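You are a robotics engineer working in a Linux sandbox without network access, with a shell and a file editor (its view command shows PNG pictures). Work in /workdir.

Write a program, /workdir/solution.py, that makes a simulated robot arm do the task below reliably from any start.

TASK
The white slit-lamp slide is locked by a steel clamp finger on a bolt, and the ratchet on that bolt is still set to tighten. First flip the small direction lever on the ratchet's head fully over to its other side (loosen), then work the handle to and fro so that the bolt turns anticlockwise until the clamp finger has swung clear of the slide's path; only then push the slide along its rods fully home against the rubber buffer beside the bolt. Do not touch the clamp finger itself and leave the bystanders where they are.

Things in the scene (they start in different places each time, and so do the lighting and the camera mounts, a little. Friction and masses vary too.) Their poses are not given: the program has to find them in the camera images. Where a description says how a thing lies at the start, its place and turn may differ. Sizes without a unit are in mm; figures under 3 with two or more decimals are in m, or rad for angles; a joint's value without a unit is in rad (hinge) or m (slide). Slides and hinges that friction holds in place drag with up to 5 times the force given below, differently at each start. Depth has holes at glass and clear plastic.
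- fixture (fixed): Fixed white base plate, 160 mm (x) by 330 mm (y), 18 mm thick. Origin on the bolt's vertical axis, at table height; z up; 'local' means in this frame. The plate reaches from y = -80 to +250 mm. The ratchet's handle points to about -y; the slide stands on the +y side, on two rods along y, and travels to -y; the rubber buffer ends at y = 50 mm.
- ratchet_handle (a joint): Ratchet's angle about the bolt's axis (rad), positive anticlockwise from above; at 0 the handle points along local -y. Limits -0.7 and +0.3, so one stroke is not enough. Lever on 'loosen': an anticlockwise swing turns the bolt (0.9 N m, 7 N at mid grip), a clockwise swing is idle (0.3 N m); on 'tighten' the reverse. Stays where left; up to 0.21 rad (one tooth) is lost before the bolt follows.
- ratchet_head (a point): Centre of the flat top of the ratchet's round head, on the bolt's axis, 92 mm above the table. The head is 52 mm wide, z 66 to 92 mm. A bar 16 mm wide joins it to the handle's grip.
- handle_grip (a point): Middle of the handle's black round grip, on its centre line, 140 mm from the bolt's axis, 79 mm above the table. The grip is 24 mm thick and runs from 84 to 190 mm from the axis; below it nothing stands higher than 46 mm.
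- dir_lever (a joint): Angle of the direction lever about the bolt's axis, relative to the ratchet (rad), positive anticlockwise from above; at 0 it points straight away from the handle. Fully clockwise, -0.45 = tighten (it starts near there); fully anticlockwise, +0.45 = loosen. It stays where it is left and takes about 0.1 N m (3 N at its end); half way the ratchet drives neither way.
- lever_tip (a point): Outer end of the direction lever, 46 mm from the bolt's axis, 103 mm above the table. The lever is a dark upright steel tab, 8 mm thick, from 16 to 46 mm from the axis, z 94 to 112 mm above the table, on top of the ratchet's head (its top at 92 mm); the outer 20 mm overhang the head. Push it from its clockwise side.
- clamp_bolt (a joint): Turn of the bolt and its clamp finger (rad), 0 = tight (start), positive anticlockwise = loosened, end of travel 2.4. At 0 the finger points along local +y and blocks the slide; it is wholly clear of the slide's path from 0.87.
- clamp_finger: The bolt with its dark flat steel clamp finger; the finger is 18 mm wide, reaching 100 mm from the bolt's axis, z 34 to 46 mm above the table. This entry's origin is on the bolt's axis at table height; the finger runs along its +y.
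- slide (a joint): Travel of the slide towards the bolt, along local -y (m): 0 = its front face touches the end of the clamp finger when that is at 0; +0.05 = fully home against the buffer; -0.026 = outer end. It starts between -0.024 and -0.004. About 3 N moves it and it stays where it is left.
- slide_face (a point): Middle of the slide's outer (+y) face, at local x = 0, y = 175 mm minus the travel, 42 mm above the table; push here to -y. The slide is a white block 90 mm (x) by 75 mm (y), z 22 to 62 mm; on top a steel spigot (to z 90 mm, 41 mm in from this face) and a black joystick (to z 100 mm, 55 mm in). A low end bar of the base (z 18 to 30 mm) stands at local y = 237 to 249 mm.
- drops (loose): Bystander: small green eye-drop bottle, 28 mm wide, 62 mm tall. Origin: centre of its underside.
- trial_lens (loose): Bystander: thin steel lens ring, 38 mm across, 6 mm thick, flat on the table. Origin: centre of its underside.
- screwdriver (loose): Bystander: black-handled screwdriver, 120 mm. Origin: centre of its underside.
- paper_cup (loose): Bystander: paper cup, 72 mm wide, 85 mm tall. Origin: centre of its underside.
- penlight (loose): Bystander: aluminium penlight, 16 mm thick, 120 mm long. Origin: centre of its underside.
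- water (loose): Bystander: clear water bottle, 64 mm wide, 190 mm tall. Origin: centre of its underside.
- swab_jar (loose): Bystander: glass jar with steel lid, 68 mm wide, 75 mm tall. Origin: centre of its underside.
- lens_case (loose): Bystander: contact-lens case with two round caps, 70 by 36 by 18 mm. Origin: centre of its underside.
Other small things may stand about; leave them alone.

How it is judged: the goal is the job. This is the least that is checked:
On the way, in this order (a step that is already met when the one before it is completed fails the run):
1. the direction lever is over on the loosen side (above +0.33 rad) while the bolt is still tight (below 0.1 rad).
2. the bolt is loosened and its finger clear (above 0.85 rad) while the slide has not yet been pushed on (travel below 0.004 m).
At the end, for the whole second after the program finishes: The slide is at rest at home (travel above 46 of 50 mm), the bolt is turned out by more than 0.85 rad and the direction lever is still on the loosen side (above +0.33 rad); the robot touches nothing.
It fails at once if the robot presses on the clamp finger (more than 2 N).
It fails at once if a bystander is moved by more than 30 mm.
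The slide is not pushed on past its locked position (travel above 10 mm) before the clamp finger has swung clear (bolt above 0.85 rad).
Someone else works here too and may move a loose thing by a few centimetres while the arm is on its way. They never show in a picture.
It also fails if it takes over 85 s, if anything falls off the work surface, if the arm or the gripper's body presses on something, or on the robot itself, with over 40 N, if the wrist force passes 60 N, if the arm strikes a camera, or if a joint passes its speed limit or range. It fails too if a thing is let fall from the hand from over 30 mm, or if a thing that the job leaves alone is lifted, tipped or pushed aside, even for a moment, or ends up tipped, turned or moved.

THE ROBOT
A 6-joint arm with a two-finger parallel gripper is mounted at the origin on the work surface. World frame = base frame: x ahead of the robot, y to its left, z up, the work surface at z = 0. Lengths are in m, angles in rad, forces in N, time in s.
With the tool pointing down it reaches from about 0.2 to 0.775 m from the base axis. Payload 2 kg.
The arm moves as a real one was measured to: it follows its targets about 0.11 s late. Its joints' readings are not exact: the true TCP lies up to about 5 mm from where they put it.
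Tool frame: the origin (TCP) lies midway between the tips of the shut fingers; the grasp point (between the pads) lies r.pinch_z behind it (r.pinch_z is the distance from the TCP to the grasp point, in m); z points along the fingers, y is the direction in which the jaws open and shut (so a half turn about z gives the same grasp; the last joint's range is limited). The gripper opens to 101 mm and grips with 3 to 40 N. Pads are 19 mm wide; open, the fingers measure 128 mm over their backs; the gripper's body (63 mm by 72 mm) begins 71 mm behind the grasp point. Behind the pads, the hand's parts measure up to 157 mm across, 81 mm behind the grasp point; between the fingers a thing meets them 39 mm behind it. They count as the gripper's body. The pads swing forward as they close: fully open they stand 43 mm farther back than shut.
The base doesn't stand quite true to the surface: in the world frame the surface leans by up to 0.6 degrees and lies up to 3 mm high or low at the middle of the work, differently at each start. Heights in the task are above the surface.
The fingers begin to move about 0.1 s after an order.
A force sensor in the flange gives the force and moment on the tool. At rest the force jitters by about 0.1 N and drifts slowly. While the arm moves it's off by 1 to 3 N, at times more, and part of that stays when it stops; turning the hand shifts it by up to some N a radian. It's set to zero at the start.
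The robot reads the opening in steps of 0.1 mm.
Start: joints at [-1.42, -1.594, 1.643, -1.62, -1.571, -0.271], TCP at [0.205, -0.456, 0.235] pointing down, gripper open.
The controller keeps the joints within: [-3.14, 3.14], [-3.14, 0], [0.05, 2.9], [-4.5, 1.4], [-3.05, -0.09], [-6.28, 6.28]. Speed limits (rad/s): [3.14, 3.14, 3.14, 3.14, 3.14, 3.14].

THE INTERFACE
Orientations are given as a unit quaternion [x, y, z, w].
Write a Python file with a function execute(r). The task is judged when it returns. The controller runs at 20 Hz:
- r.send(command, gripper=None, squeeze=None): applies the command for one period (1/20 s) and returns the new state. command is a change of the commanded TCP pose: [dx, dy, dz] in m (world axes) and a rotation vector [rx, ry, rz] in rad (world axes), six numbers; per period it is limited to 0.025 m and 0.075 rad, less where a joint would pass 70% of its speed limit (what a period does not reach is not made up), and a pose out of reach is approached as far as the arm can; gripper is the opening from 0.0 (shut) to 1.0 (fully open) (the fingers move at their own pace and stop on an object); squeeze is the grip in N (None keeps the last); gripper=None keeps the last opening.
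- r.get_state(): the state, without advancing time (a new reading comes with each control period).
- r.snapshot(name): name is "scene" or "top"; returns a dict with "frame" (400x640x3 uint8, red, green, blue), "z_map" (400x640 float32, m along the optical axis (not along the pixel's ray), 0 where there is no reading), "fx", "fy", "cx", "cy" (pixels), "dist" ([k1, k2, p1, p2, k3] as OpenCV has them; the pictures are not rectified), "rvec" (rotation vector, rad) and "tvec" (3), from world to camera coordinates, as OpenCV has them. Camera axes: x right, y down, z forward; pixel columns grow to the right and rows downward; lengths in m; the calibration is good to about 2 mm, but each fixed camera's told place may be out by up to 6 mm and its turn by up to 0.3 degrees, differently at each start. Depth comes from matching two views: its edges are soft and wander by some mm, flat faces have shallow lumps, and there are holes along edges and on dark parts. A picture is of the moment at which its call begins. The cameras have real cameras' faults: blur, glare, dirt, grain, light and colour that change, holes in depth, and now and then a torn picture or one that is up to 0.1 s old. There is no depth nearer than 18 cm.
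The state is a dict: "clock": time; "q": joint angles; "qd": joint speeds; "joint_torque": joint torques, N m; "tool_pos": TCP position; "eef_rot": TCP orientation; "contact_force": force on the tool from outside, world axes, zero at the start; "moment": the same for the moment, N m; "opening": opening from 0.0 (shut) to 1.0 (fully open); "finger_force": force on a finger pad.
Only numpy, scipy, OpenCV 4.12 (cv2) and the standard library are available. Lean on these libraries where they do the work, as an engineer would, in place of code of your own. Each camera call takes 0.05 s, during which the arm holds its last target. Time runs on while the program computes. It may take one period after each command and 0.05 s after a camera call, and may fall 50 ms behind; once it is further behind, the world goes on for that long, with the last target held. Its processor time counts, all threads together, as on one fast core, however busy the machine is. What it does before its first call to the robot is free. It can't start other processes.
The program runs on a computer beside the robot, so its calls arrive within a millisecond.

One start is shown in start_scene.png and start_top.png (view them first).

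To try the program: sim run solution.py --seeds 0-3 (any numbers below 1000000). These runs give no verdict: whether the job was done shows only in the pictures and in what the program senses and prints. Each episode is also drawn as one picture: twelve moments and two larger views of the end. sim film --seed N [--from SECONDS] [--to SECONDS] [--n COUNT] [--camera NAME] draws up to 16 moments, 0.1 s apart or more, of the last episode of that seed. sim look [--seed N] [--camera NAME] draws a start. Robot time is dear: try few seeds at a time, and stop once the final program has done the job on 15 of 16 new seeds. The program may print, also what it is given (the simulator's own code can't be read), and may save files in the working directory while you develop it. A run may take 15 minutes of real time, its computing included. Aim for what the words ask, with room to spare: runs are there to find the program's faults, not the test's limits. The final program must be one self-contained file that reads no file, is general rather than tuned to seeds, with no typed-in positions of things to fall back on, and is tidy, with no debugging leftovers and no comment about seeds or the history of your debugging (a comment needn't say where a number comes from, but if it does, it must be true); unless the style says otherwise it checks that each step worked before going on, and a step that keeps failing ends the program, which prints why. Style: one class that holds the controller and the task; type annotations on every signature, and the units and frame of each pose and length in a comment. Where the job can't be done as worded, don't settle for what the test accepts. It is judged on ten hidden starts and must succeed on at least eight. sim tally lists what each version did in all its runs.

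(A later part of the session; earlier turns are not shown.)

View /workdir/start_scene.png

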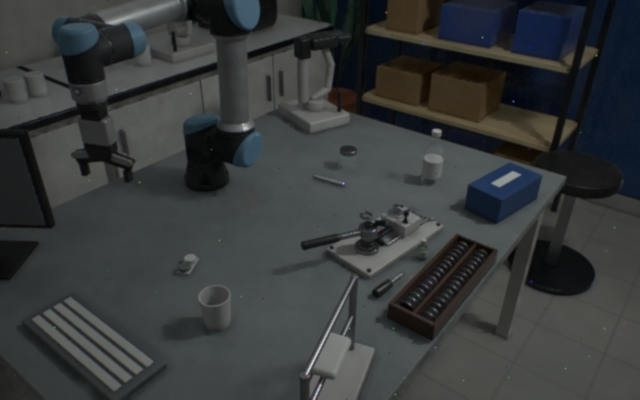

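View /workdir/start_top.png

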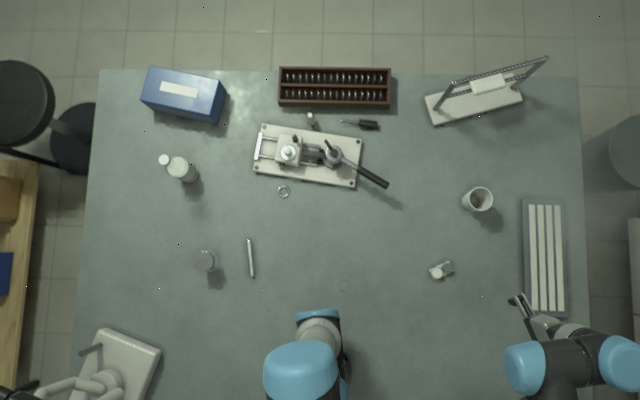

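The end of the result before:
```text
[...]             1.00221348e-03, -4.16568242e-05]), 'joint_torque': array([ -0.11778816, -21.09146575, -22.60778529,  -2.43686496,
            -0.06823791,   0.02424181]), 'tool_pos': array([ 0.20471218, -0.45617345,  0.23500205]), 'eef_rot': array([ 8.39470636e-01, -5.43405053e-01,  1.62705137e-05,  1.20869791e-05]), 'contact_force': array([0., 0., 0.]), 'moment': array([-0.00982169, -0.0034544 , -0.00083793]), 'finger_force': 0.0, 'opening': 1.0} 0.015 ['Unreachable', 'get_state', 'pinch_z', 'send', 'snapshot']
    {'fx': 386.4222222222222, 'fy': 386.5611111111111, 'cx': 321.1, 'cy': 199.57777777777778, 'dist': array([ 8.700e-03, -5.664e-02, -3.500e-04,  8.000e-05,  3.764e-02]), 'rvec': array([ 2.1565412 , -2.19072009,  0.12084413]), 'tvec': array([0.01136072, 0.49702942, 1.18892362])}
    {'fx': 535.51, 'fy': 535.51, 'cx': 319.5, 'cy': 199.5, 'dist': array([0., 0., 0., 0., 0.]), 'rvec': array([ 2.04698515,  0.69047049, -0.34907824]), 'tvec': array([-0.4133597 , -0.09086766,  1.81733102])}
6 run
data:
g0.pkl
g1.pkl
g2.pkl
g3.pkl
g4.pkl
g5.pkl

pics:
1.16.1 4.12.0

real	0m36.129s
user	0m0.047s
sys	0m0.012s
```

```bash
cd /workdir; cat > v1.py <<'E'
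import numpy as np,cv2,pickle
def cloud(s):
    K=np.array([[s['fx'],0,s['cx']],[0,s['fy'],s['cy']],[0,0,1]])
    v,u=np.mgrid[:400,:640]
    n=cv2.undistortPoints(np.stack([u,v],-1).reshape(-1,1,2).astype(float),K,s['dist']).reshape(400,640,2)
    z=s['z_map'];P=np.dstack([n*z[...,None],z])
    R=cv2.Rodrigues(s['rvec'])[0]
    return (P-s['tvec'])@R, z>0
if __name__=='__main__':
  rows=[];full=[]
  for k in range(6):
    d=pickle.load(open(f'data/g{k}.pkl','rb'))
    row=[]
    full.append(d['top'][0]['frame'])
    for n,(x0,y0) in(('top',(220,80)),('scene',(280,160))):
        s=d[n][0];P,ok=cloud(s)
        if k==0: print(-cv2.Rodrigues(s['rvec'])[0].T@s['tvec'])
        h=cv2.applyColorMap(np.clip((P[...,2]+.01)/.13*255,0,255).astype(np.uint8),cv2.COLORMAP_TURBO);h[~ok]=0
        for im in (s['frame'][...,::-1],h): row.append(cv2.resize(im[y0:y0+150,x0:x0+200],None,fx=2.4,fy=2.4,interpolation=cv2.INTER_CUBIC))
    rows.append(np.hstack(row))
  cv2.imwrite('a.png',np.vstack(rows[:3]));cv2.imwrite('b.png',np.vstack(rows[3:]))
  cv2.imwrite('c.png',np.vstack([np.hstack(full[:3]),np.hstack(full[3:])])[...,::-1])
E
python3 v1.py
```

View /workdir/a.png

View /workdir/c.png

```text
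[0.37596679 0.01131185 1.24554937]
[ 1.26086465 -1.02535149  0.92512261]
```

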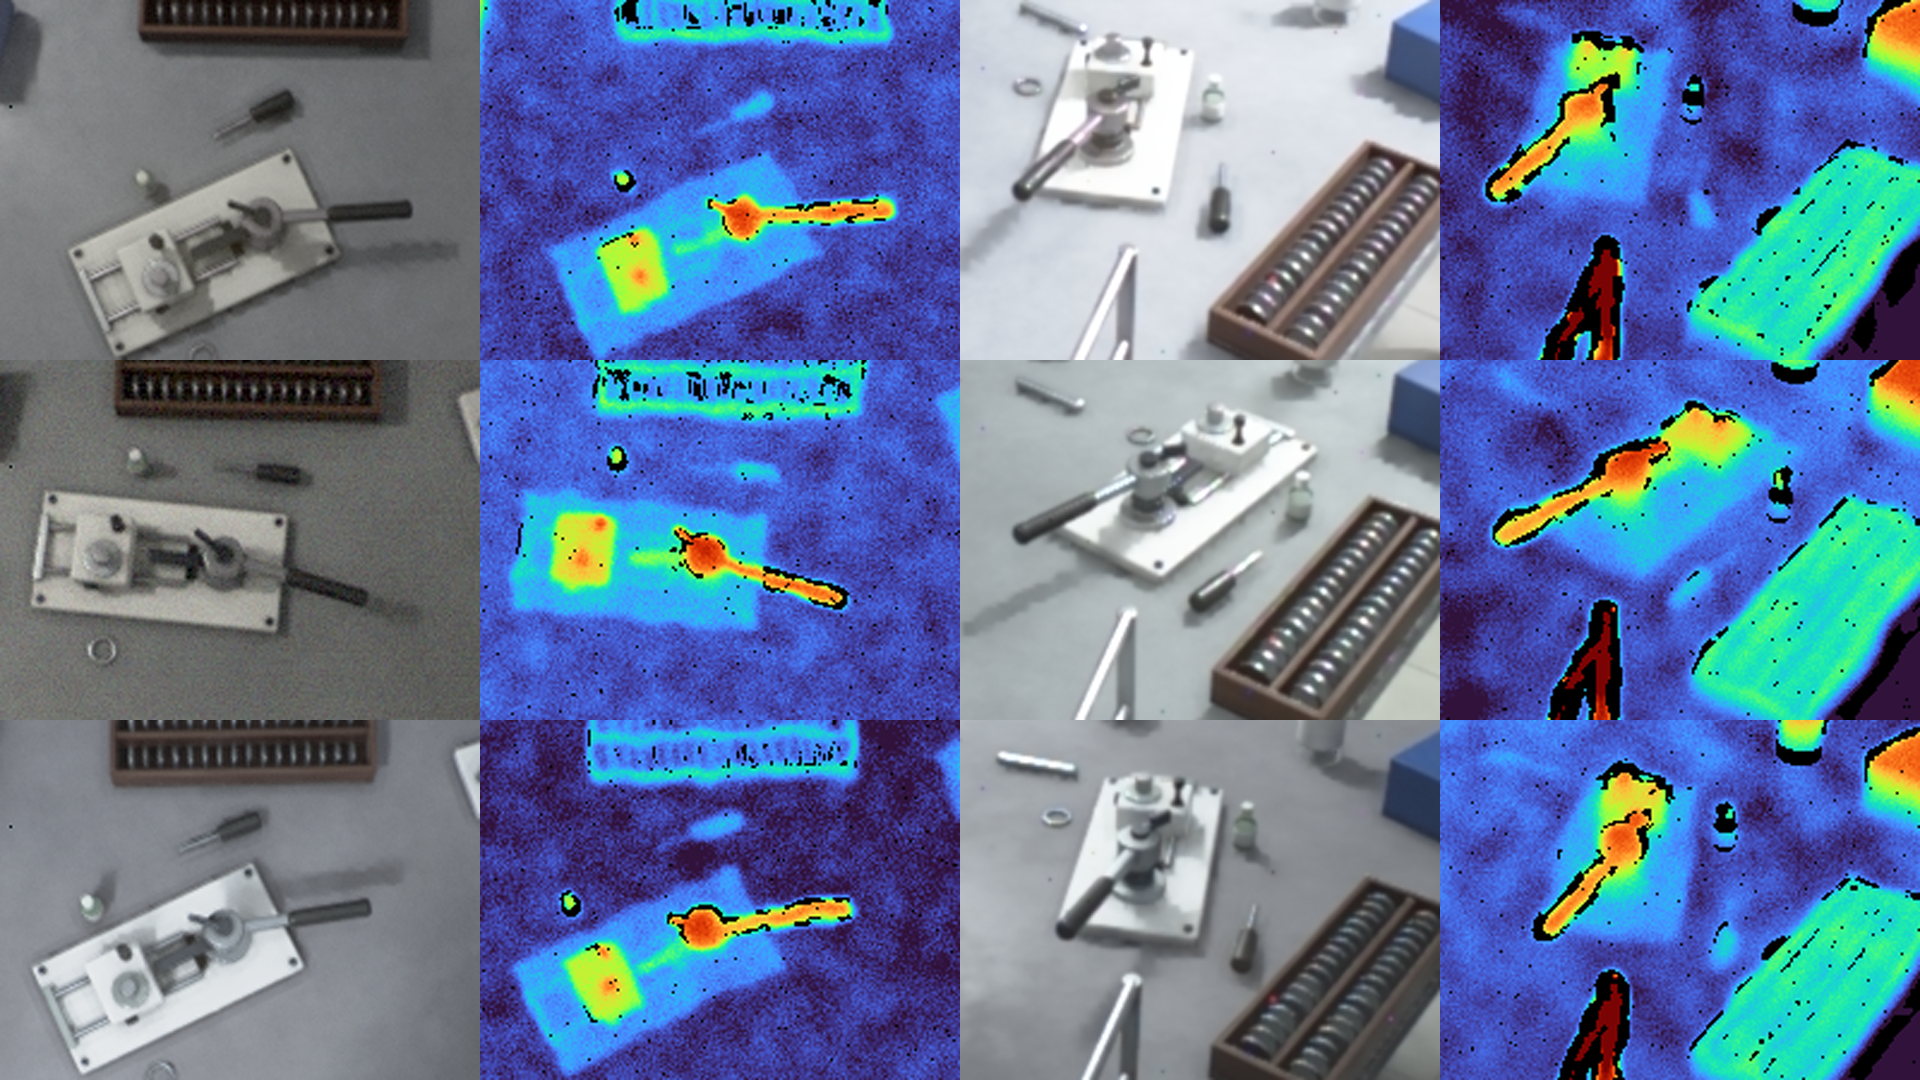

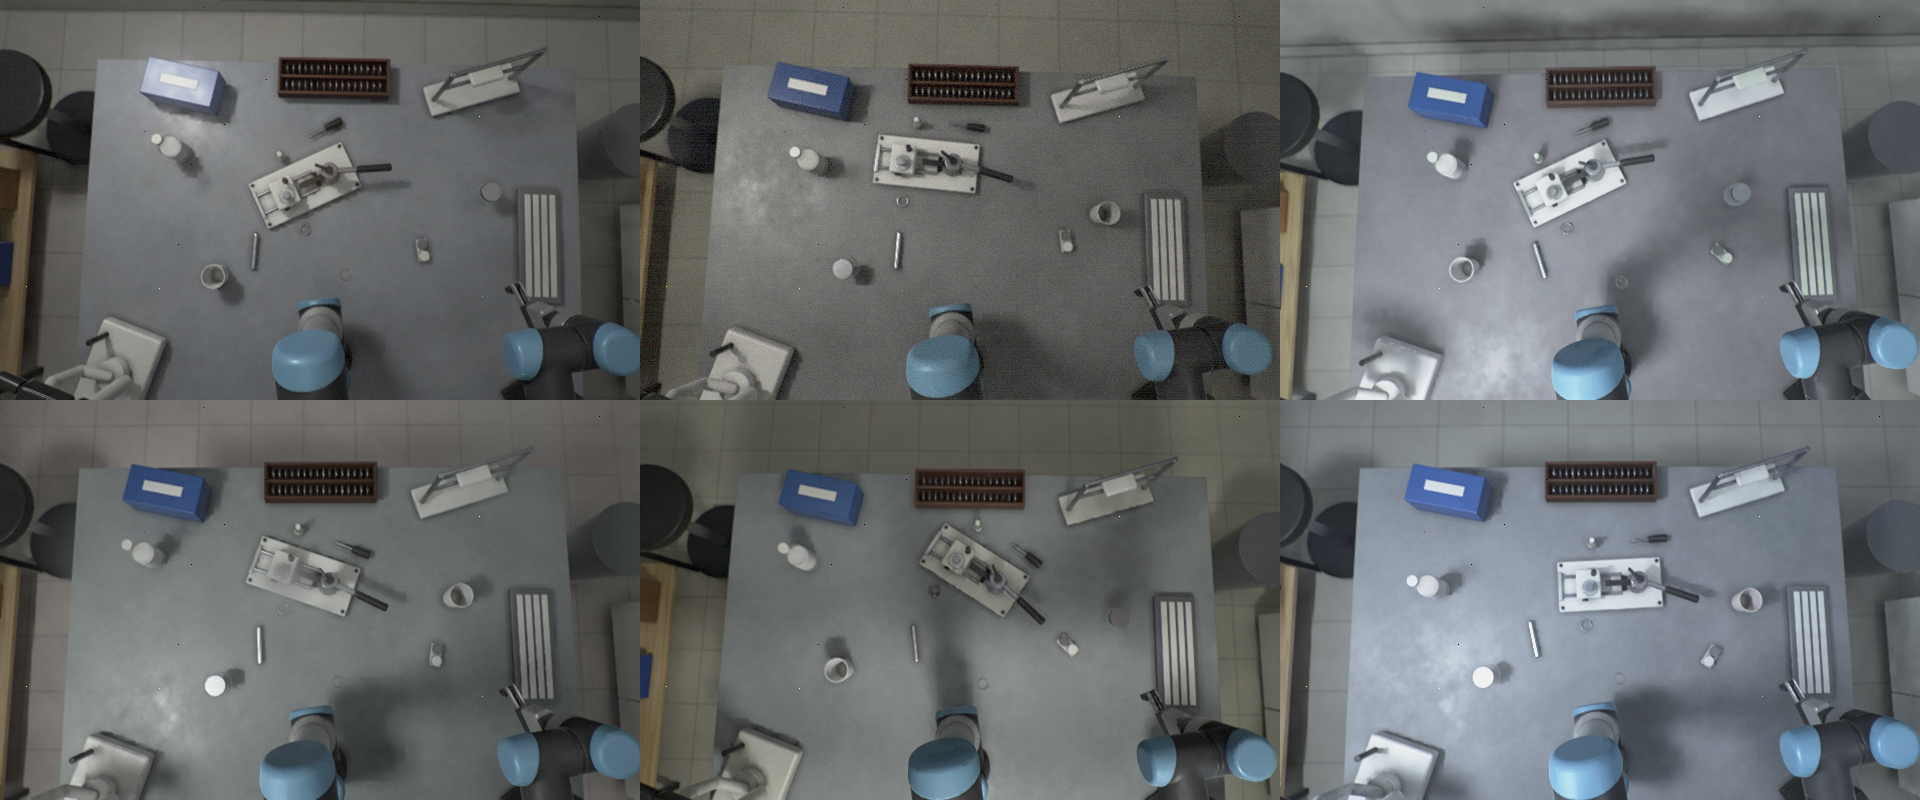

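```bash
cd /workdir; cat > v2.py <<'E'
import numpy as np,cv2,pickle,time
from v1 import cloud
from scipy import optimize,ndimage
def proj(s,P):
    K=np.array([[s['fx'],0,s['cx']],[0,s['fy'],s['cy']],[0,0,1]])
    return cv2.projectPoints(P.reshape(-1,3),s['rvec'],s['tvec'],K,s['dist'])[0].reshape(P.shape[:-1]+(2,))
rows=[]
for k in range(6):
    d=pickle.load(open(f'data/g{k}.pkl','rb'))
    s=dict(d['top'][0]);Z=np.array([a['z_map'] for a in d['top']]);
    print('frame diffs',[round(float(np.abs(a['frame'].astype(float)-s['frame']).mean()),1) for a in d['top']], 'z temporal sd',np.median(Z[:,200:280,330:400].std(0)))
    s['z_map']=np.median(Z,0);img=np.median([a['frame'] for a in d['top']],0).astype(np.float32)
    P,ok=cloud(s);Q=P[ok];Q=Q[(Q[:,0]>.2)&(Q[:,0]<.8)&(abs(Q[:,1])<.5)]
    A=np.c_[Q[:,:2],np.ones(len(Q))];m=abs(Q[:,2])<.03
    for t in(.012,.008,.006,.006):
        c=np.linalg.lstsq(A[m],Q[m,2],rcond=None)[0];h=Q[:,2]-A@c;m=abs(h)<t
    print(c,h[m].std())
    cell=.004;H=np.zeros((150,250),np.float32);i=((Q[:,0]-.2)/cell).astype(int);j=((Q[:,1]+.5)/cell).astype(int)
    N=np.zeros_like(H);np.add.at(H,(i,j),h);np.add.at(N,(i,j),1);H=cv2.blur(H,(2,2),anchor=(0,0))/np.maximum(cv2.blur(N,(2,2),anchor=(0,0)),1e-3) if 0 else np.where(N>0,H/np.maximum(N,1),0)
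    def model(x,y):
        z=np.where((abs(x)<.08)&(y>-.08)&(y<.25),.018,0)
        z=np.where((abs(x)<.045)&(y>.114)&(y<.189),.062,z)
        return np.where(np.hypot(x,y)<.026,.092,z)
    best=(-1,)
    g=np.arange(-50,51)*cell;X,Y=np.meshgrid(g,g,indexing='ij')
    Hp=cv2.copyMakeBorder(np.clip(H,0,.1).astype(np.float32),30,30,0,0,cv2.BORDER_CONSTANT)
    for a in np.arange(-1.2,1.2,.04):
        x=X*np.cos(a)+Y*np.sin(a);y=-X*np.sin(a)+Y*np.cos(a)+.085
        r=cv2.matchTemplate(Hp,model(x,y).astype(np.float32),cv2.TM_CCOEFF_NORMED);_,v,_,l=cv2.minMaxLoc(r)
        if v>best[0]:best=(v,a,.2+(l[1]+20.5)*cell+.085*np.sin(a),-.5+(l[0]+50.5)*cell-.085*np.cos(a))
    print(best);v,a,x0,y0=best
    row=[]
    for zz in(.018,.1):
        x,y=np.meshgrid(np.arange(-.11,.11,.0007),np.arange(.27,-.21,-.0007))
        W=np.dstack([x0+x*np.cos(a)-y*np.sin(a),y0+x*np.sin(a)+y*np.cos(a),x*0]);W[...,2]=zz+c[0]*W[...,0]+c[1]*W[...,1]+c[2]
        uv=proj(s,W).astype(np.float32);o=cv2.remap(img,uv[...,0],uv[...,1],cv2.INTER_CUBIC);o=np.clip(o/np.percentile(o,99)*255,0,255).astype(np.uint8)[...,::-1].copy()
        f=lambda x,y:(int((x+.11)/.0007),int((.27-y)/.0007))
        if zz<.05:cv2.rectangle(o,f(-.08,-.08),f(.08,.25),(0,0,255),1)
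        else: cv2.circle(o,f(0,0),37,(0,0,255),1)
        row.append(o)
    rows.append(np.vstack(row))
cv2.imwrite('a.png',np.hstack(rows))
E
python3 v2.py
```

View /workdir/a.png

```text
frame diffs [0.0, 15.7, 1.8, 8.4, 1.8] z temporal sd 0.002201947
[ 0.00880873 -0.0006061  -0.00612699] 0.002160680087337332
(0.8488221764564514, np.float64(0.4400000000000015), np.float64(0.5702048545306101), np.float64(0.0050961086263031224))
frame diffs [0.0, 5.5, 19.5, 6.1, 5.7] z temporal sd 0.002222058
[ 0.0049838   0.00716929 -0.00069552] 0.002125088070247902
(0.8490333557128906, np.float64(-0.07999999999999896), np.float64(0.6232072510126204), np.float64(0.02927185496427734))
frame diffs [0.0, 4.1, 1.3, 2.5, 1.7] z temporal sd 0.0022206726
[-0.0091824   0.00432284  0.00117378] 0.0021622548536388234
(0.8350065350532532, np.float64(0.4400000000000015), np.float64(0.6022048545306101), np.float64(0.03709610862630315))
frame diffs [0.0, 1.2, 1.2, 7.0, 1.2] z temporal sd 0.0022291364
[-6.58463129e-05  6.69280869e-03  5.65305353e-03] 0.00212676495393081
(0.8419687151908875, np.float64(-0.3199999999999992), np.float64(0.5592618423476301), np.float64(-0.018685010537007454))
frame diffs [0.0, 7.8, 5.3, 9.7, 4.2] z temporal sd 0.0023026206
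[-0.00790637 -0.00215039  0.00463693] 0.0021651513752724743
(0.7857946753501892, np.float64(-0.5199999999999994), np.float64(0.5677651882832825), np.float64(-0.09176463027260029))
frame diffs [0.0, 3.8, 1.2, 3.8, 26.8] z temporal sd 0.0022790441
[-0.00096742  0.00872899 -0.00948232] 0.0021292848036400204
(0.8699358105659485, np.float64(0.040000000000001146), np.float64(0.553399093405864), np.float64(-0.1109320090661831))
```

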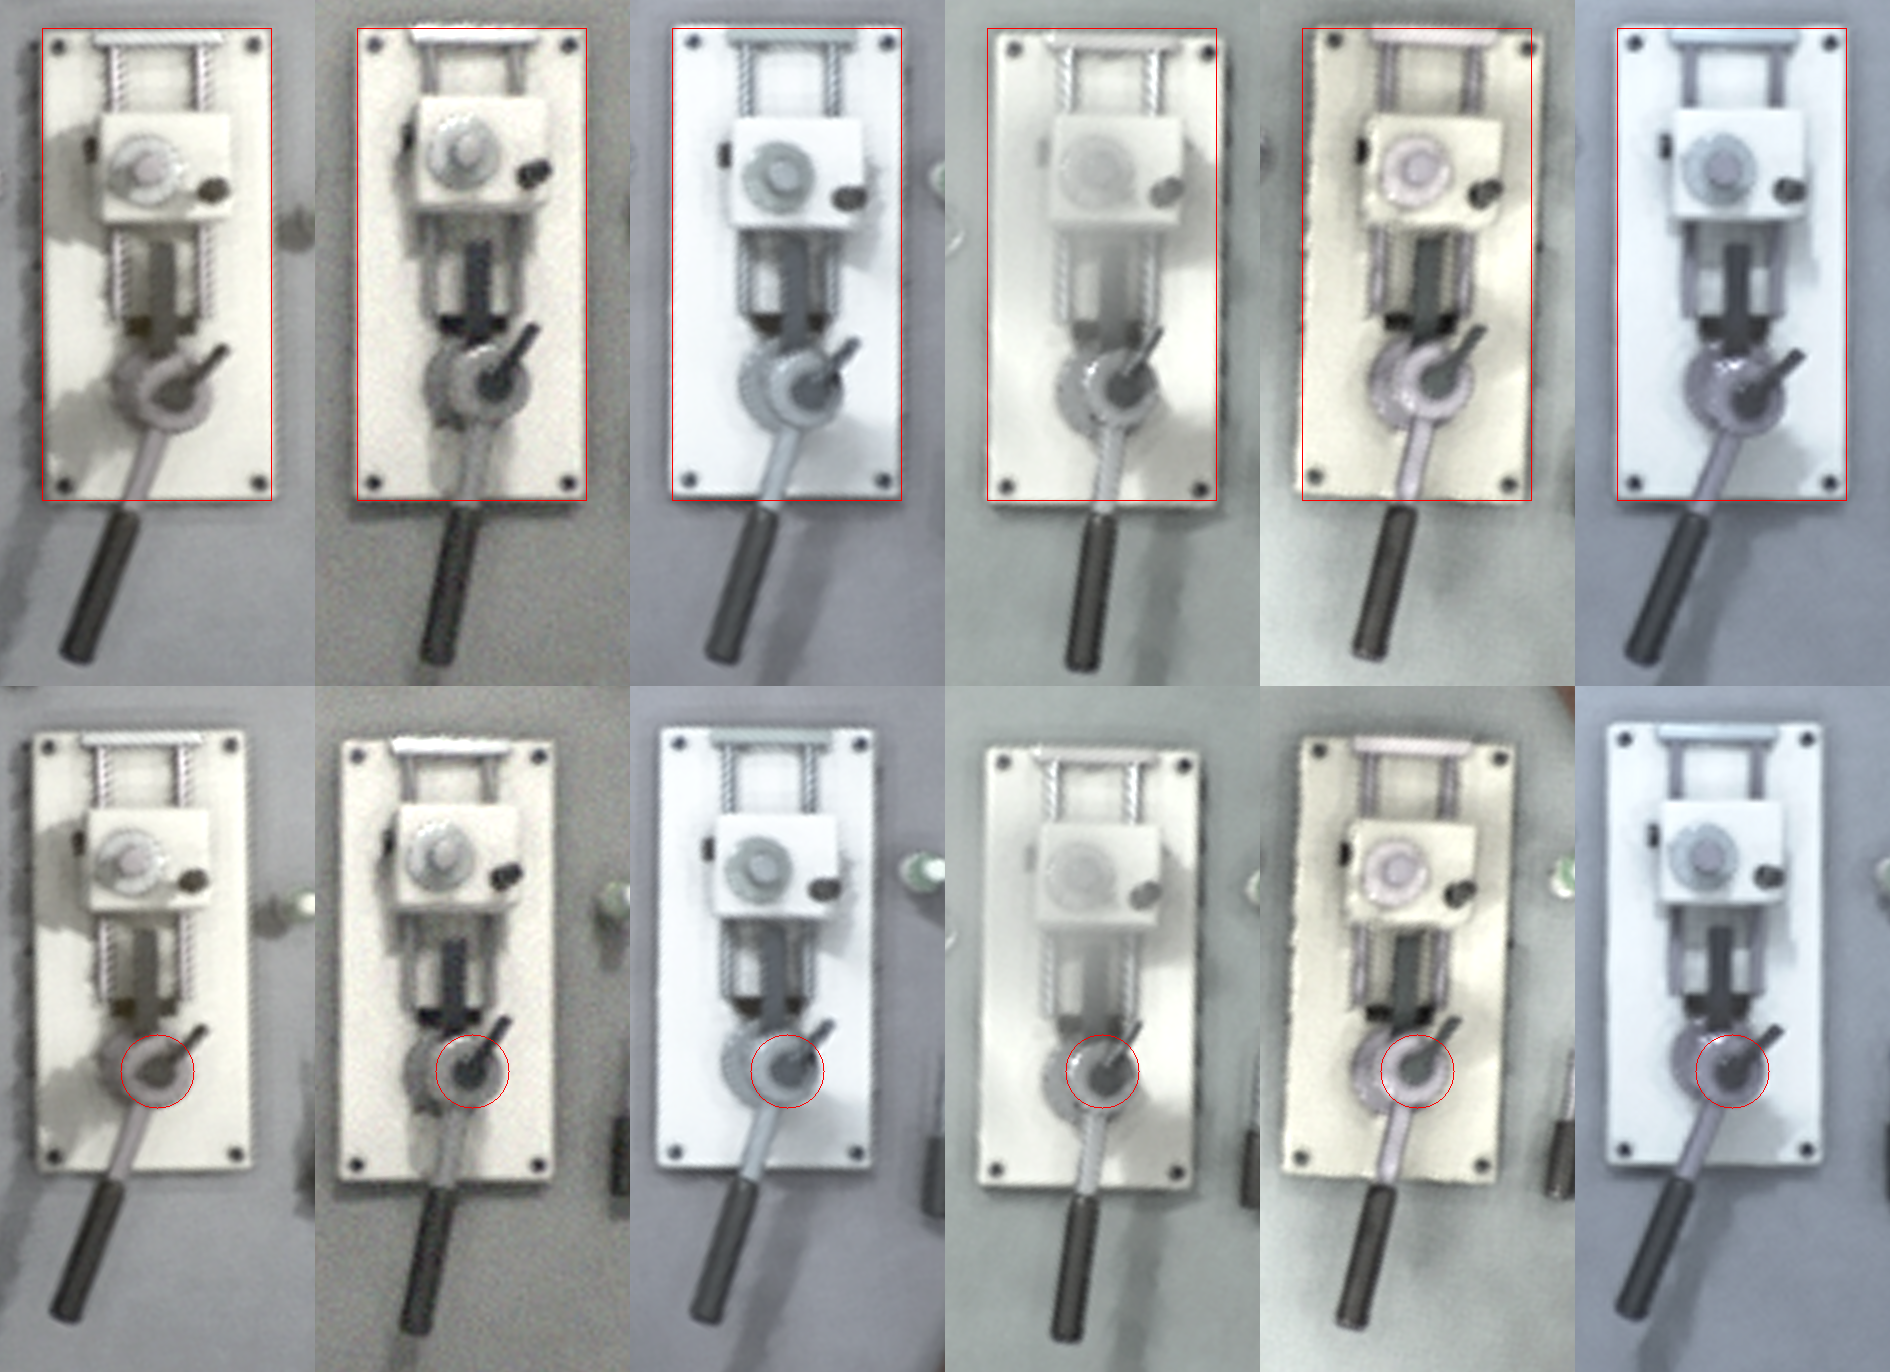

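```bash
cd /workdir; cat > base.py <<'E'
from __future__ import annotations
from typing import Any, Callable
import cv2
import numpy as np
from scipy import ndimage, optimize
from scipy.spatial.transform import Rotation

DT = 0.05
SCREWS = np.array([[x, y] for x in (-0.068, 0.068) for y in (-0.068, 0.238)])
class Fail(Exception): pass
def unit(a): return np.array([np.cos(a), np.sin(a), 0.0])
class Job:
    def __init__(self, r):
        self.r = r
        self.state = r.get_state()
        self.pos = np.array(self.state["tool_pos"], float)
        ax = Rotation.from_quat(self.state["eef_rot"]).apply([1, 0, 0])
        self.heading = float(np.arctan2(ax[1], ax[0]))
    def photograph(self):
        shots = [self.r.snapshot("top") for _ in range(5)]
        c = self.cam = shots[0]
        self.K = np.array([[c["fx"], 0, c["cx"]], [0, c["fy"], c["cy"]], [0, 0, 1]])
        g = np.log(np.array([cv2.cvtColor(s["frame"], cv2.COLOR_RGB2GRAY) for s in shots], np.float32) + 8)
        self.shade = np.median(g - g.mean(axis=(1, 2), keepdims=True), axis=0)
        z = np.sort(np.array([s["z_map"] for s in shots]), axis=0)
        n = (z > 0).sum(0)
        z = np.take_along_axis(z, (len(z) - 1 - n // 2)[None], 0)[0]
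        v, u = np.nonzero(n >= 2)
        rays = cv2.undistortPoints(np.c_[u, v].astype(np.float32)[:, None], self.K, c["dist"])[:, 0]
        P = (np.c_[rays, np.ones(len(u))] * z[v, u, None] - c["tvec"]) @ cv2.Rodrigues(c["rvec"])[0]
        self.cloud = P[(P[:, 0] > 0.15) & (P[:, 0] < 0.87) & (abs(P[:, 1]) < 0.56)]
    def fit_table(self):
        Q = self.cloud[::5]
        A = np.c_[Q[:, :2], np.ones(len(Q))]
        m = abs(Q[:, 2]) < 0.03
        for t in (0.012, 0.008, 0.006, 0.006):
            self.table = np.linalg.lstsq(A[m], Q[m, 2], rcond=None)[0]
            m = abs(Q[:, 2] - A @ self.table) < t
    def seen(self, local, pose=None):
        x0, y0, a = self.pose if pose is None else pose
        p = Rotation.from_euler("z", a).apply(local) + [x0, y0, 0]
        p[..., 2] += p[..., :2] @ self.table[:2] + self.table[2]
        return p
    def sample(self, img, P):
        uv = cv2.projectPoints(P, self.cam["rvec"], self.cam["tvec"], self.K, self.cam["dist"])[0][:, 0]
        return ndimage.map_coordinates(img, uv.T[::-1], order=1, mode="nearest")
    def find(self):
        cell = 0.004
        Q = self.cloud
        h = np.clip(Q[:, 2] - Q[:, :2] @ self.table[:2] - self.table[2], 0, 0.1)
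        bins = [np.arange(0.07, 0.95, cell), np.arange(-0.56, 0.56, cell)]
        H = np.histogram2d(*Q[:, :2].T, bins, weights=h)[0] / np.maximum(np.histogram2d(*Q[:, :2].T, bins)[0], 1)
        H = H.astype(np.float32)
        g = np.arange(-50, 51) * cell
        X, Y = np.meshgrid(g, g, indexing="ij")
        best = (-1, None)
        for a in np.arange(-np.pi, np.pi, 0.06):
            x = X * np.cos(a) + Y * np.sin(a); y = -X * np.sin(a) + Y * np.cos(a) + 0.085
            z = np.where((abs(x) < .08) & (abs(y - .085) < .165), .018, 0)
            z[(abs(x) < .045) & (y > .114) & (y < .189)] = .062
            z[np.hypot(x, y) < .026] = .092
            _, v, _, (j, i) = cv2.minMaxLoc(cv2.matchTemplate(H, z.astype(np.float32), cv2.TM_CCOEFF_NORMED))
            if v > best[0]:
                best = (v, np.array([bins[0][i + 50] + cell / 2 + .085 * np.sin(a), bins[1][j + 50] + cell / 2 - .085 * np.cos(a), a]))
        self.pose = best[1]
        dots = cv2.GaussianBlur(self.shade, (0, 0), 2.0) - cv2.GaussianBlur(self.shade, (0, 0), 0.9)
        S = np.c_[SCREWS, np.full(4, 0.019)]
        grid = np.mgrid[-.012:.0121:.001, -.012:.0121:.001].reshape(2, -1).T
        off = np.c_[grid, np.zeros(len(grid))]
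        top = (-9, None)
        for a in np.arange(-.07, .071, .005):
            pose = self.pose + [0, 0, a]
            P = self.seen(S, pose)[None] + off[:, None]
            s = np.sort(self.sample(dots, P.reshape(-1, 3)).reshape(-1, 4), 1)
            s = s @ [1, 1, 1, .5]
            if s.max() > top[0]: top = (s.max(), pose + off[s.argmax()])
        self.pose = top[1]
        return best[0], top[0], self.sample(dots, self.seen(S))
    def bar(self, angles, r0, r1, w, z):
        rr, tt = np.meshgrid(np.linspace(r0, r1, 12), np.array([-w - .004, -w / 2, 0, w / 2, w + .004]))
        a = angles[:, None, None]
        L = np.stack([rr * np.cos(a) - tt * np.sin(a), rr * np.sin(a) + tt * np.cos(a), z + 0 * a * rr], -1)
        s = self.sample(self.shade, self.seen(L.reshape(-1, 3))).reshape(L.shape[:-1]).mean(2)
        sc = (s[:, 0] + s[:, 4]) / 2 - s[:, 1:4].mean(1)
        return angles[sc.argmax()], sc.max()
    def handle(self):
        a, s = self.bar(np.arange(-.8, .4, .004) - np.pi / 2, .1, .18, .012, .079)
        return a + np.pi / 2, s
    def lever(self, h):
        a, s = self.bar(np.arange(-.6, .6, .01) + h + np.pi / 2, .02, .043, .004, .106)
        return a - np.pi / 2 - h, s
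    def step(self, pos, heading, gripper=None, squeeze=None):
        self.state = self.r.send([*(pos - self.pos), 0, 0, heading - self.heading], gripper, squeeze)
        self.pos, self.heading = np.array(pos), heading
    def hold(self, t, gripper=None, squeeze=None):
        for _ in range(round(t / DT)): self.step(self.pos, self.heading, gripper, squeeze)
    def move(self, pos, heading=None, speed=.25):
        heading = self.heading if heading is None else heading
        p0, h0 = self.pos, self.heading
        T = max(np.linalg.norm(pos - p0) / speed, abs(heading - h0) / .75, np.sqrt(np.linalg.norm(pos - p0) * 5), .2)
        n = int(np.ceil(T / DT))
        for i in range(1, n + 1):
            s = (1 - np.cos(np.pi * i / n)) / 2
            self.step(p0 + s * (pos - p0), h0 + s * (heading - h0))
E
cat > off.py <<'E'
import pickle,time,numpy as np
from base import *
class R:
    def __init__(s,d): s.d=d;s.i=0
    def get_state(s): return s.d['state']
    def snapshot(s,n): s.i+=1;return s.d[n][s.i%5]
np.set_printoptions(precision=4,suppress=True)
for k in range(6):
    j=Job(R(pickle.load(open(f'data/g{k}.pkl','rb'))));t=time.time();j.photograph();t1=time.time();j.fit_table();print(j.find(),j.pose);h=j.handle();print(h,j.lever(h[0]),t1-t,time.time()-t)
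E
python3 off.py
cat > exp1.py <<'E'
exec(open('base.py').read())
import pickle
np.set_printoptions(precision=4,suppress=True,linewidth=150)
class Rec:
    def __init__(s,r): s.r=r;s.log=[]
    def get_state(s): return s.r.get_state()
    def snapshot(s,n): return s.r.snapshot(n)
    def send(s,c,g=None,q=None):
        st=s.r.send(c,g,q);s.log.append((c,st));return st
def execute(r):
    r=Rec(r);j=Job(r);j.hold(.05,0,20);j.photograph();j.fit_table();print(j.find(),j.pose);h,_=j.handle();print(h,j.lever(h))
    C=j.seen(np.zeros(3));yaw=j.pose[2];up=np.array([0,0,1.])
    def probe(d,dist,v=.008):
        j.hold(.3);f0=j.state['contact_force'];p0=j.pos.copy();rows=[]
        print('settle err',(j.state['tool_pos']-j.pos)*1000,'f0',f0,'t',j.state['clock'])
        while (j.pos-p0)@d<dist:
            j.step(j.pos+d*v*DT,j.heading);f=-(j.state['contact_force']-f0)@d
            rows.append(((j.pos-p0)@d*1e3,(j.state['tool_pos']-p0)@d*1e3,f))
            if f>5:break
        p=j.state['tool_pos'].copy()
        for i in range(6):
            j.step(j.pos-d*.001*(i>3),j.heading);rows.append(((j.pos-p0)@d*1e3,(j.state['tool_pos']-p0)@d*1e3,-(j.state['contact_force']-f0)@d))
        print(np.round(rows,1)[-11:].T,'free noise',np.round(rows,1)[:-11,2][::3]);j.move(p0);return p
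    first=True
    for phi,rot in((np.pi,0),(np.pi,np.pi/2),(2.27,0),(0,np.pi),(0,1.5*np.pi)):
        a=yaw+h+phi;u=unit(a);hd=a-np.pi-rot+(np.pi if rot>4 else 0)
        j.move(C+u*.056+up*.14,hd) if not first else (j.move(C+u*.056+up*.235,hd))
        first=False
        j.move(C+u*.056+up*.076)
        p=probe(-u,.04);print('phi',phi,rot,'dist',((p-C)@u-.026)*1e3)
        j.move(j.pos+up*.064)
    u=unit(yaw+h-.3);j.move(C+u*.032+up*.14,yaw+h-.3);j.move(C+u*.032+up*.11);p=probe(-up,.03);print('z',(p-C)[2]-.092)
    j.move(j.pos+up*.05)
    pickle.dump(r.log,open(f'data/e{int(abs(yaw)*1000)}.pkl','wb'))
E
sim run exp1.py --seeds 0-1; ls pics
```

```text
(0.8547074198722839, np.float64(1.1476116329431534), array([0.358 , 0.3182, 0.362 , 0.2901], dtype=float32)) [0.5716 0.0058 0.4534]
(np.float64(-0.36799999999999966), np.float32(0.8775516)) (np.float64(-0.3999999999999998), np.float32(0.748062)) 0.8046531677246094 1.1033146381378174
(0.8478164076805115, np.float64(1.2055119276046753), array([0.3886, 0.2951, 0.3869, 0.3293], dtype=float32)) [ 0.6221  0.0293 -0.0816]
(np.float64(-0.1959999999999995), np.float32(0.75782615)) (np.float64(-0.35999999999999965), np.float32(0.88144696)) 0.11971282958984375 0.3830225467681885
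(0.8335355520248413, np.float64(1.0268874317407608), array([0.2816, 0.304 , 0.2848, 0.3116], dtype=float32)) [0.6016 0.0398 0.4334]
(np.float64(-0.2919999999999996), np.float32(0.5839965)) (np.float64(-0.4099999999999998), np.float32(0.58769387)) 0.23142385482788086 0.4707174301147461
(0.8430573344230652, np.float64(1.1151142120361328), array([0.3493, 0.2633, 0.3319, 0.3451], dtype=float32)) [ 0.5601 -0.0226 -0.3416]
(np.float64(-0.11199999999999943), np.float32(0.7464526)) (np.float64(-0.029999999999999583), np.float32(0.28010425)) 0.36572980880737305 0.6045050621032715
(0.786271333694458, np.float64(1.0881500244140625), array([0.3133, 0.3164, 0.3143, 0.3023], dtype=float32)) [ 0.5667 -0.0899 -0.5666]
(np.float64(-0.1839999999999995), np.float32(0.8111824)) (np.float64(-0.4199999999999998), np.float32(0.5481133)) 0.16288328170776367 0.40142297744750977
(0.8621358275413513, np.float64(1.2386806458234787), array([0.3571, 0.3435, 0.3558, 0.3636], dtype=float32)) [ 0.5533 -0.1099  0.0384]
(np.float64(-0.37999999999999967), np.float32(0.63935596)) (np.float64(-0.4199999999999998), np.float32(0.69160545)) 0.2686748504638672 0.5677351951599121
seed 0: ran (55.82 s, 0.57 s of it while the program computed)
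  peaks (forces smoothed over 0.04 s; joint_speed as a share of its limit): {'wrist_N': 16.9, 'joint_speed': 0.38}
  printed:
    (0.8398138880729675, np.float64(1.1044596880674362), array([0.3502, 0.2635, 0.3245, 0.3414], dtype=float32)) [ 0.5601 -0.0226 -0.3416]
    -0.11199999999999943 (np.float64(-0.029999999999999583), np.float32(0.2808211))
    settle err [-0.0125  0.0003  0.0109] f0 [-5.8802 -0.3361 -0.2158] t 4.3167
    [[14.4 14.8 15.2 15.6 16.  16.  16.  16.  16.  15.  14. ]
     [13.6 14.  14.4 14.6 14.8 14.9 14.9 14.9 15.  14.9 14.7]
     [ 0.9  0.8  0.2  3.9  7.2 10.1 11.6 12.2 12.1 11.6  7.7]] free noise [0.2 0.1 0.6 0.6 0.8 1.  0.3 0.9 0.6 0.  0.4 0.8]
    phi 3.141592653589793 0 dist 15.243036813439286
    settle err [-0.0005 -0.0088  0.0116] f0 [ 5.8236 -3.8596  0.2828] t 10.5167
    [[11.6 12.  12.4 12.8 13.2 13.2 13.2 13.2 13.2 12.2 11.2]
     [10.8 11.2 11.5 11.7 11.8 12.  12.  12.1 12.  12.  11.8]
     [-0.5 -0.6  1.4  5.   8.4 11.7 13.2 13.6 13.7 13.5  9.1]] free noise [ 0.  -0.3  0.4 -0.2  0.8  0.7  0.7  0.6 -0.1 -0.9]
    phi 3.141592653589793 1.5707963267948966 dist 18.157933205341685
    settle err [-0.0037 -0.004  -0.0017] f0 [ 0.4627 -0.1185  0.3761] t 15.1667
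    [[18.8 19.2 19.6 20.  20.4 20.4 20.4 20.4 20.4 19.4 18.4]
     [18.  18.4 18.8 19.  19.1 19.2 19.2 19.2 19.2 19.1 19. ]
     [-0.9 -0.2 -0.4  2.8  6.1  7.8  8.8  9.   9.3  8.7  5.7]] free noise [-0.1 -0.3 -0.5 -0.3  0.1  0.9  0.7 -0.  -0.1  0.5  1.1  0.2 -0.4  0.1 -0.3 -1.3]
    phi 2.27 0 dist 10.924166299074747
    settle err [-13.7116 -38.0915   0.0227] f0 [-6.8318 -0.6527 -0.3911] t 27.1167
    [[38.8 39.2 39.6 40.  40.4 40.4 40.4 40.4 40.4 39.4 38.4]
     [33.5 33.9 34.3 34.7 35.1 35.5 35.7 35.9 35.9 35.9 35.5]
     [ 0.7  0.7  0.5  0.5  0.3  0.3  0.2  0.4 -0.1 -0.1 -0.5]] free noise [-0.   0.4  0.1 -0.3  0.  -0.   0.3 -0.5  0.2  0.8  1.1  0.2  0.5  0.8  0.7  0.7 -0.1  0.6  0.   0.2  0.9  0.6  1.3  0.8 -0.   0.5  0.6  1.   0.6
      0.2  0.5  0.7]
    phi 0 3.141592653589793 dist -5.119641430777432
    settle err [-14.1392 -39.1842  -0.0001] f0 [-10.115  -13.5946  -0.1568] t 36.5167
    [[38.8 39.2 39.6 40.  40.4 40.4 40.4 40.4 40.4 39.4 38.4]
     [33.5 33.9 34.3 34.7 35.1 35.5 35.8 35.9 35.9 35.9 35.5]
     [ 1.1  1.3  1.3  0.4  0.6  0.6  0.5  0.5  0.1  0.2  0.1]] free noise [-0.3 -0.4  0.5  1.   0.9  1.1  1.4  1.6  0.9  0.6  0.1  1.8  2.   1.2  0.5  0.9  1.  -0.1  0.2  0.8  0.5  0.9  0.5  1.   0.7  0.6  0.5  0.7  0.1
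      0.   0.3  1.1]
    phi 0 4.71238898038469 dist -5.125164332920582
    settle err [-14.1228 -39.1755   0.0261] f0 [-4.0667 -0.0353  0.1737] t 49.5167
    [[28.8 29.2 29.6 30.  30.4 30.4 30.4 30.4 30.4 29.4 28.4]
     [28.  28.4 28.8 29.2 29.6 30.  30.2 30.3 30.4 30.4 30. ]
     [ 0.9  0.9  0.7  0.7  0.7  0.   0.3  0.7  0.6  0.1 -0.2]] free noise [ 0.1  0.2  0.3  0.6 -0.2  0.   0.  -0.3 -0.1 -0.1  0.2  0.3 -0.4 -0.1 -0.2  0.1 -0.6 -1.  -1.3 -0.4 -0.1 -0.8 -0.2  0.1]
    z -0.011579450375879305
seed 1: ran (51.08 s, 0.28 s of it while the program computed)
  peaks (forces smoothed over 0.04 s; joint_speed as a share of its limit): {'wrist_N': 14.01, 'joint_speed': 0.37}
  printed:
    (0.8265663981437683, np.float64(1.0326957553625107), array([0.2839, 0.3064, 0.2862, 0.3109], dtype=float32)) [0.6016 0.0398 0.4334]
    -0.2919999999999996 (np.float64(-0.4099999999999998), np.float32(0.59207904))
    settle err [-0.0242  0.0113  0.0079] f0 [ 1.9391  7.8236 -0.1672] t 4.175
    [[20.4 20.8 21.2 21.6 22.  22.  22.  22.  22.  21.  20. ]
     [19.6 20.  20.4 20.7 20.9 21.  21.  21.1 21.  21.  20.9]
     [-0.  -0.  -0.1  1.4  5.4  9.  10.4 10.8 10.9 10.2  4.9]] free noise [ 0.1  0.4 -0.1  0.5 -0.2  0.2 -0.3 -0.5  0.1 -0.   0.6  0.7  0.8  1.   1.1  0.  -0.5]
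    phi 3.141592653589793 0 dist 9.09788793543406
    settle err [-0.0146  0.0135 -0.0004] f0 [-0.8312 -0.0698 -0.0581] t 11.175
    [[17.6 18.  18.4 18.8 19.2 19.2 19.2 19.2 19.2 18.2 17.2]
     [16.8 17.2 17.6 17.9 18.1 18.2 18.3 18.3 18.3 18.3 18.1]
     [ 0.4  0.4  0.7  2.4  6.2  8.8 10.7 11.1 11.1 10.6  6.2]] free noise [ 0.3 -0.5  0.   0.5  0.9  0.7  0.3  0.8  1.1  1.   1.4  0.9  1.1  1.1  0.3]
    phi 3.141592653589793 1.5707963267948966 dist 11.922272412841679
    settle err [-0.0135 -0.0004  0.0015] f0 [1.6925 2.4352 0.4557] t 16.625
    [[27.6 28.  28.4 28.8 29.2 29.2 29.2 29.2 29.2 28.2 27.2]
     [26.8 27.2 27.6 27.7 27.8 27.9 28.  28.  28.  27.9 27.7]
     [ 0.2  0.4  0.9  4.5  7.5 10.  11.1 11.4 11.7 10.9  6.7]] free noise [ 0.2  0.2  0.2  0.6  0.6  0.   0.4  0.8  0.2  0.7 -0.2 -0.4  0.2  0.  -0.1 -0.5 -0.9 -0.6 -0.8 -0.9  0.4 -0.4 -0.1]
    phi 2.27 0 dist 2.1647784078538503
    settle err [-0.0067  0.0114  0.015 ] f0 [2.7398 7.4588 0.7179] t 29.725
    [[18.  18.4 18.8 19.2 19.6 19.6 19.6 19.6 19.6 18.6 17.6]
     [17.2 17.6 18.  18.3 18.5 18.6 18.6 18.6 18.6 18.6 18.5]
     [-0.4 -0.2 -0.5  2.   5.3  8.2 10.  10.1 10.7  9.9  4.9]] free noise [-0.4 -0.  -0.4  0.1  0.3  0.6  0.2  0.6  0.6 -0.  -0.2 -0.3 -0.7 -1.1 -1.2]
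    phi 0 3.141592653589793 dist 11.537437538358622
    settle err [-0.0186  0.0051 -0.0039] f0 [-6.1552 11.2373  0.9087] t 36.375
    [[15.2 15.6 16.  16.4 16.8 16.8 16.8 16.8 16.8 15.8 14.8]
     [14.4 14.8 15.2 15.5 15.7 15.9 16.  16.  16.  16.  15.8]
     [ 2.6  1.7  1.8  3.7  5.6  7.3  8.6  8.8  9.1  8.5  6.1]] free noise [0.3 0.5 0.9 0.4 0.9 1.1 1.1 1.3 1.5 1.3 0.8 0.9 2. ]
    phi 0 4.71238898038469 dist 14.287817794654375
    settle err [-0.0215  0.0111 -0.0139] f0 [1.9816 5.4973 0.1251] t 46.275
    [[17.6 18.  18.4 18.8 19.2 19.2 19.2 19.2 19.2 18.2 17.2]
     [16.8 17.2 17.6 18.  18.2 18.3 18.3 18.3 18.3 18.3 18.1]
     [ 0.8  0.6  0.5  0.2  7.8 11.7 12.8 13.  12.8 11.6  3.7]] free noise [0.1 0.4 0.2 0.3 0.5 0.5 0.3 0.2 0.3 0.5 0.8 0.7 1.  1.  0.6]
    z -0.00020213530748319775
seed 0 drawn, picture: /workdir/pics/film_8_0.png
seed 1 drawn, picture: /workdir/pics/film_8_1.png
2 run
film_8_0.png
film_8_1.png
```

View /workdir/pics/film_8_1.png

```bash
cd /workdir; python3 -c "
import pickle,numpy as np,glob
np.set_printoptions(precision=2,suppress=True)
for f in glob.glob('data/e*.pkl'):
    L=pickle.load(open(f,'rb'));q=np.array([s['q'] for c,s in L]);print(f,q.min(0),q.max(0),[round(s['opening'],2) for c,s in L[:30]],L[100][1]['finger_force'])
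"
```

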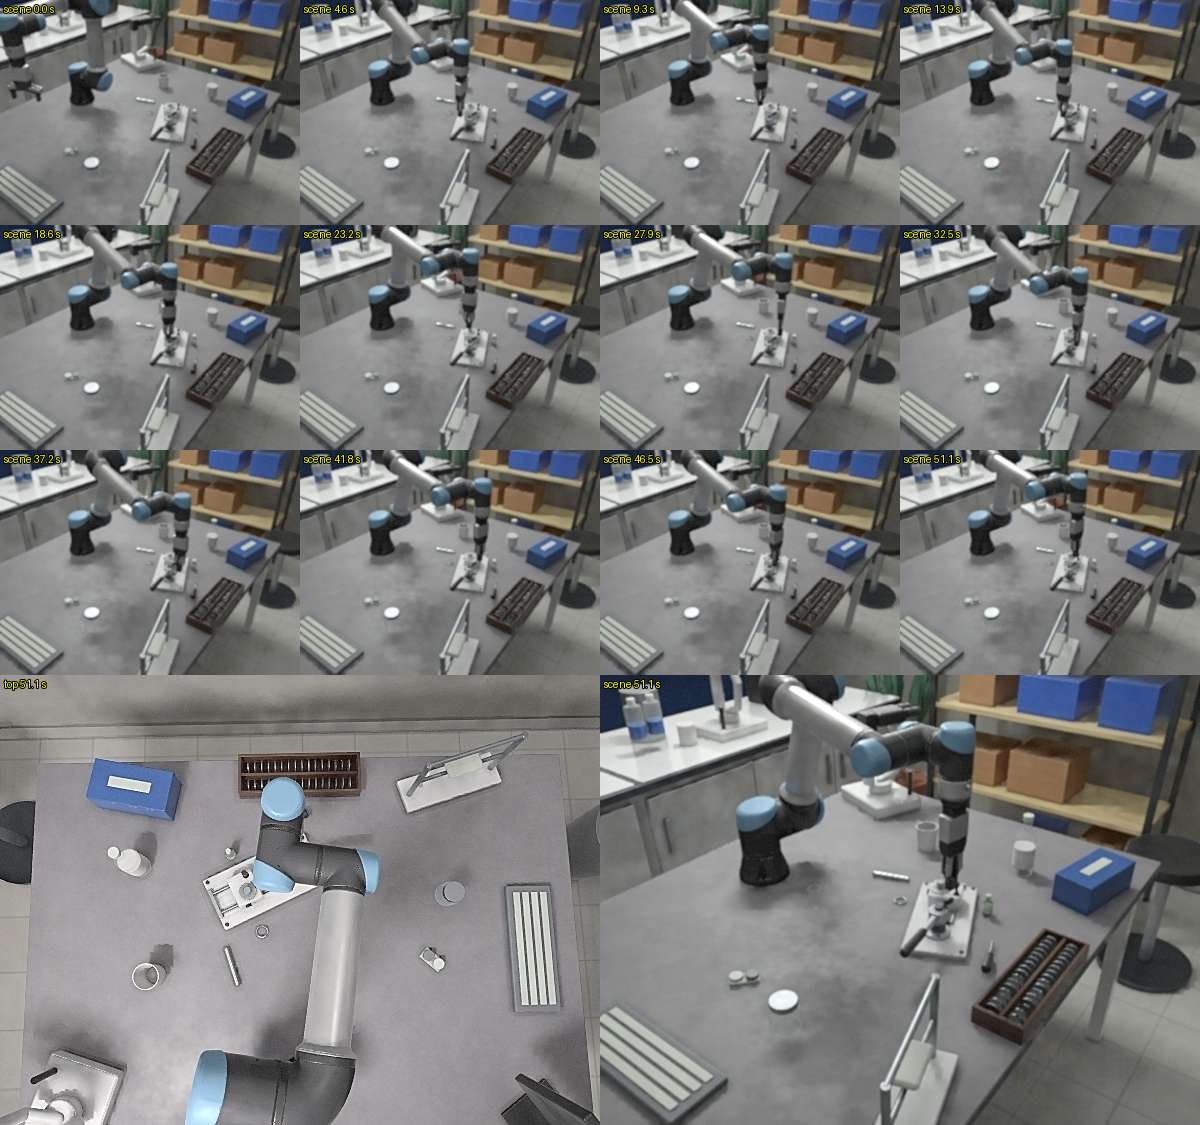

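```text
data/e433.pkl [-1.42 -1.77  1.4  -2.03 -1.57 -0.34] [-0.1  -1.13  1.85 -1.6  -1.57  6.01] [1.0, 0.35, 0.29, 0.23, 0.16, 0.1, 0.04, 0.0, 0.0, -0.0, -0.0, -0.0, -0.0, -0.0, -0.0, -0.0, -0.0, -0.0, -0.0, -0.0, -0.0, -0.0, -0.0, -0.0, -0.0, -0.0, -0.0, -0.0, -0.0, -0.0] 0.0
data/e341.pkl [-1.42 -1.78  1.52 -2.02 -1.61 -0.27] [-0.19 -1.24  1.93 -1.59 -1.53  6.27] [1.0, 0.0, 0.0, -0.0, -0.0, -0.0, -0.0, -0.0, -0.0, -0.0, -0.0, -0.0, -0.0, -0.0, -0.0, -0.0, -0.0, -0.0, -0.0, -0.0, -0.0, -0.0, -0.0, -0.0, -0.0, -0.0, -0.0, -0.0, -0.0, -0.0] 0.0
```

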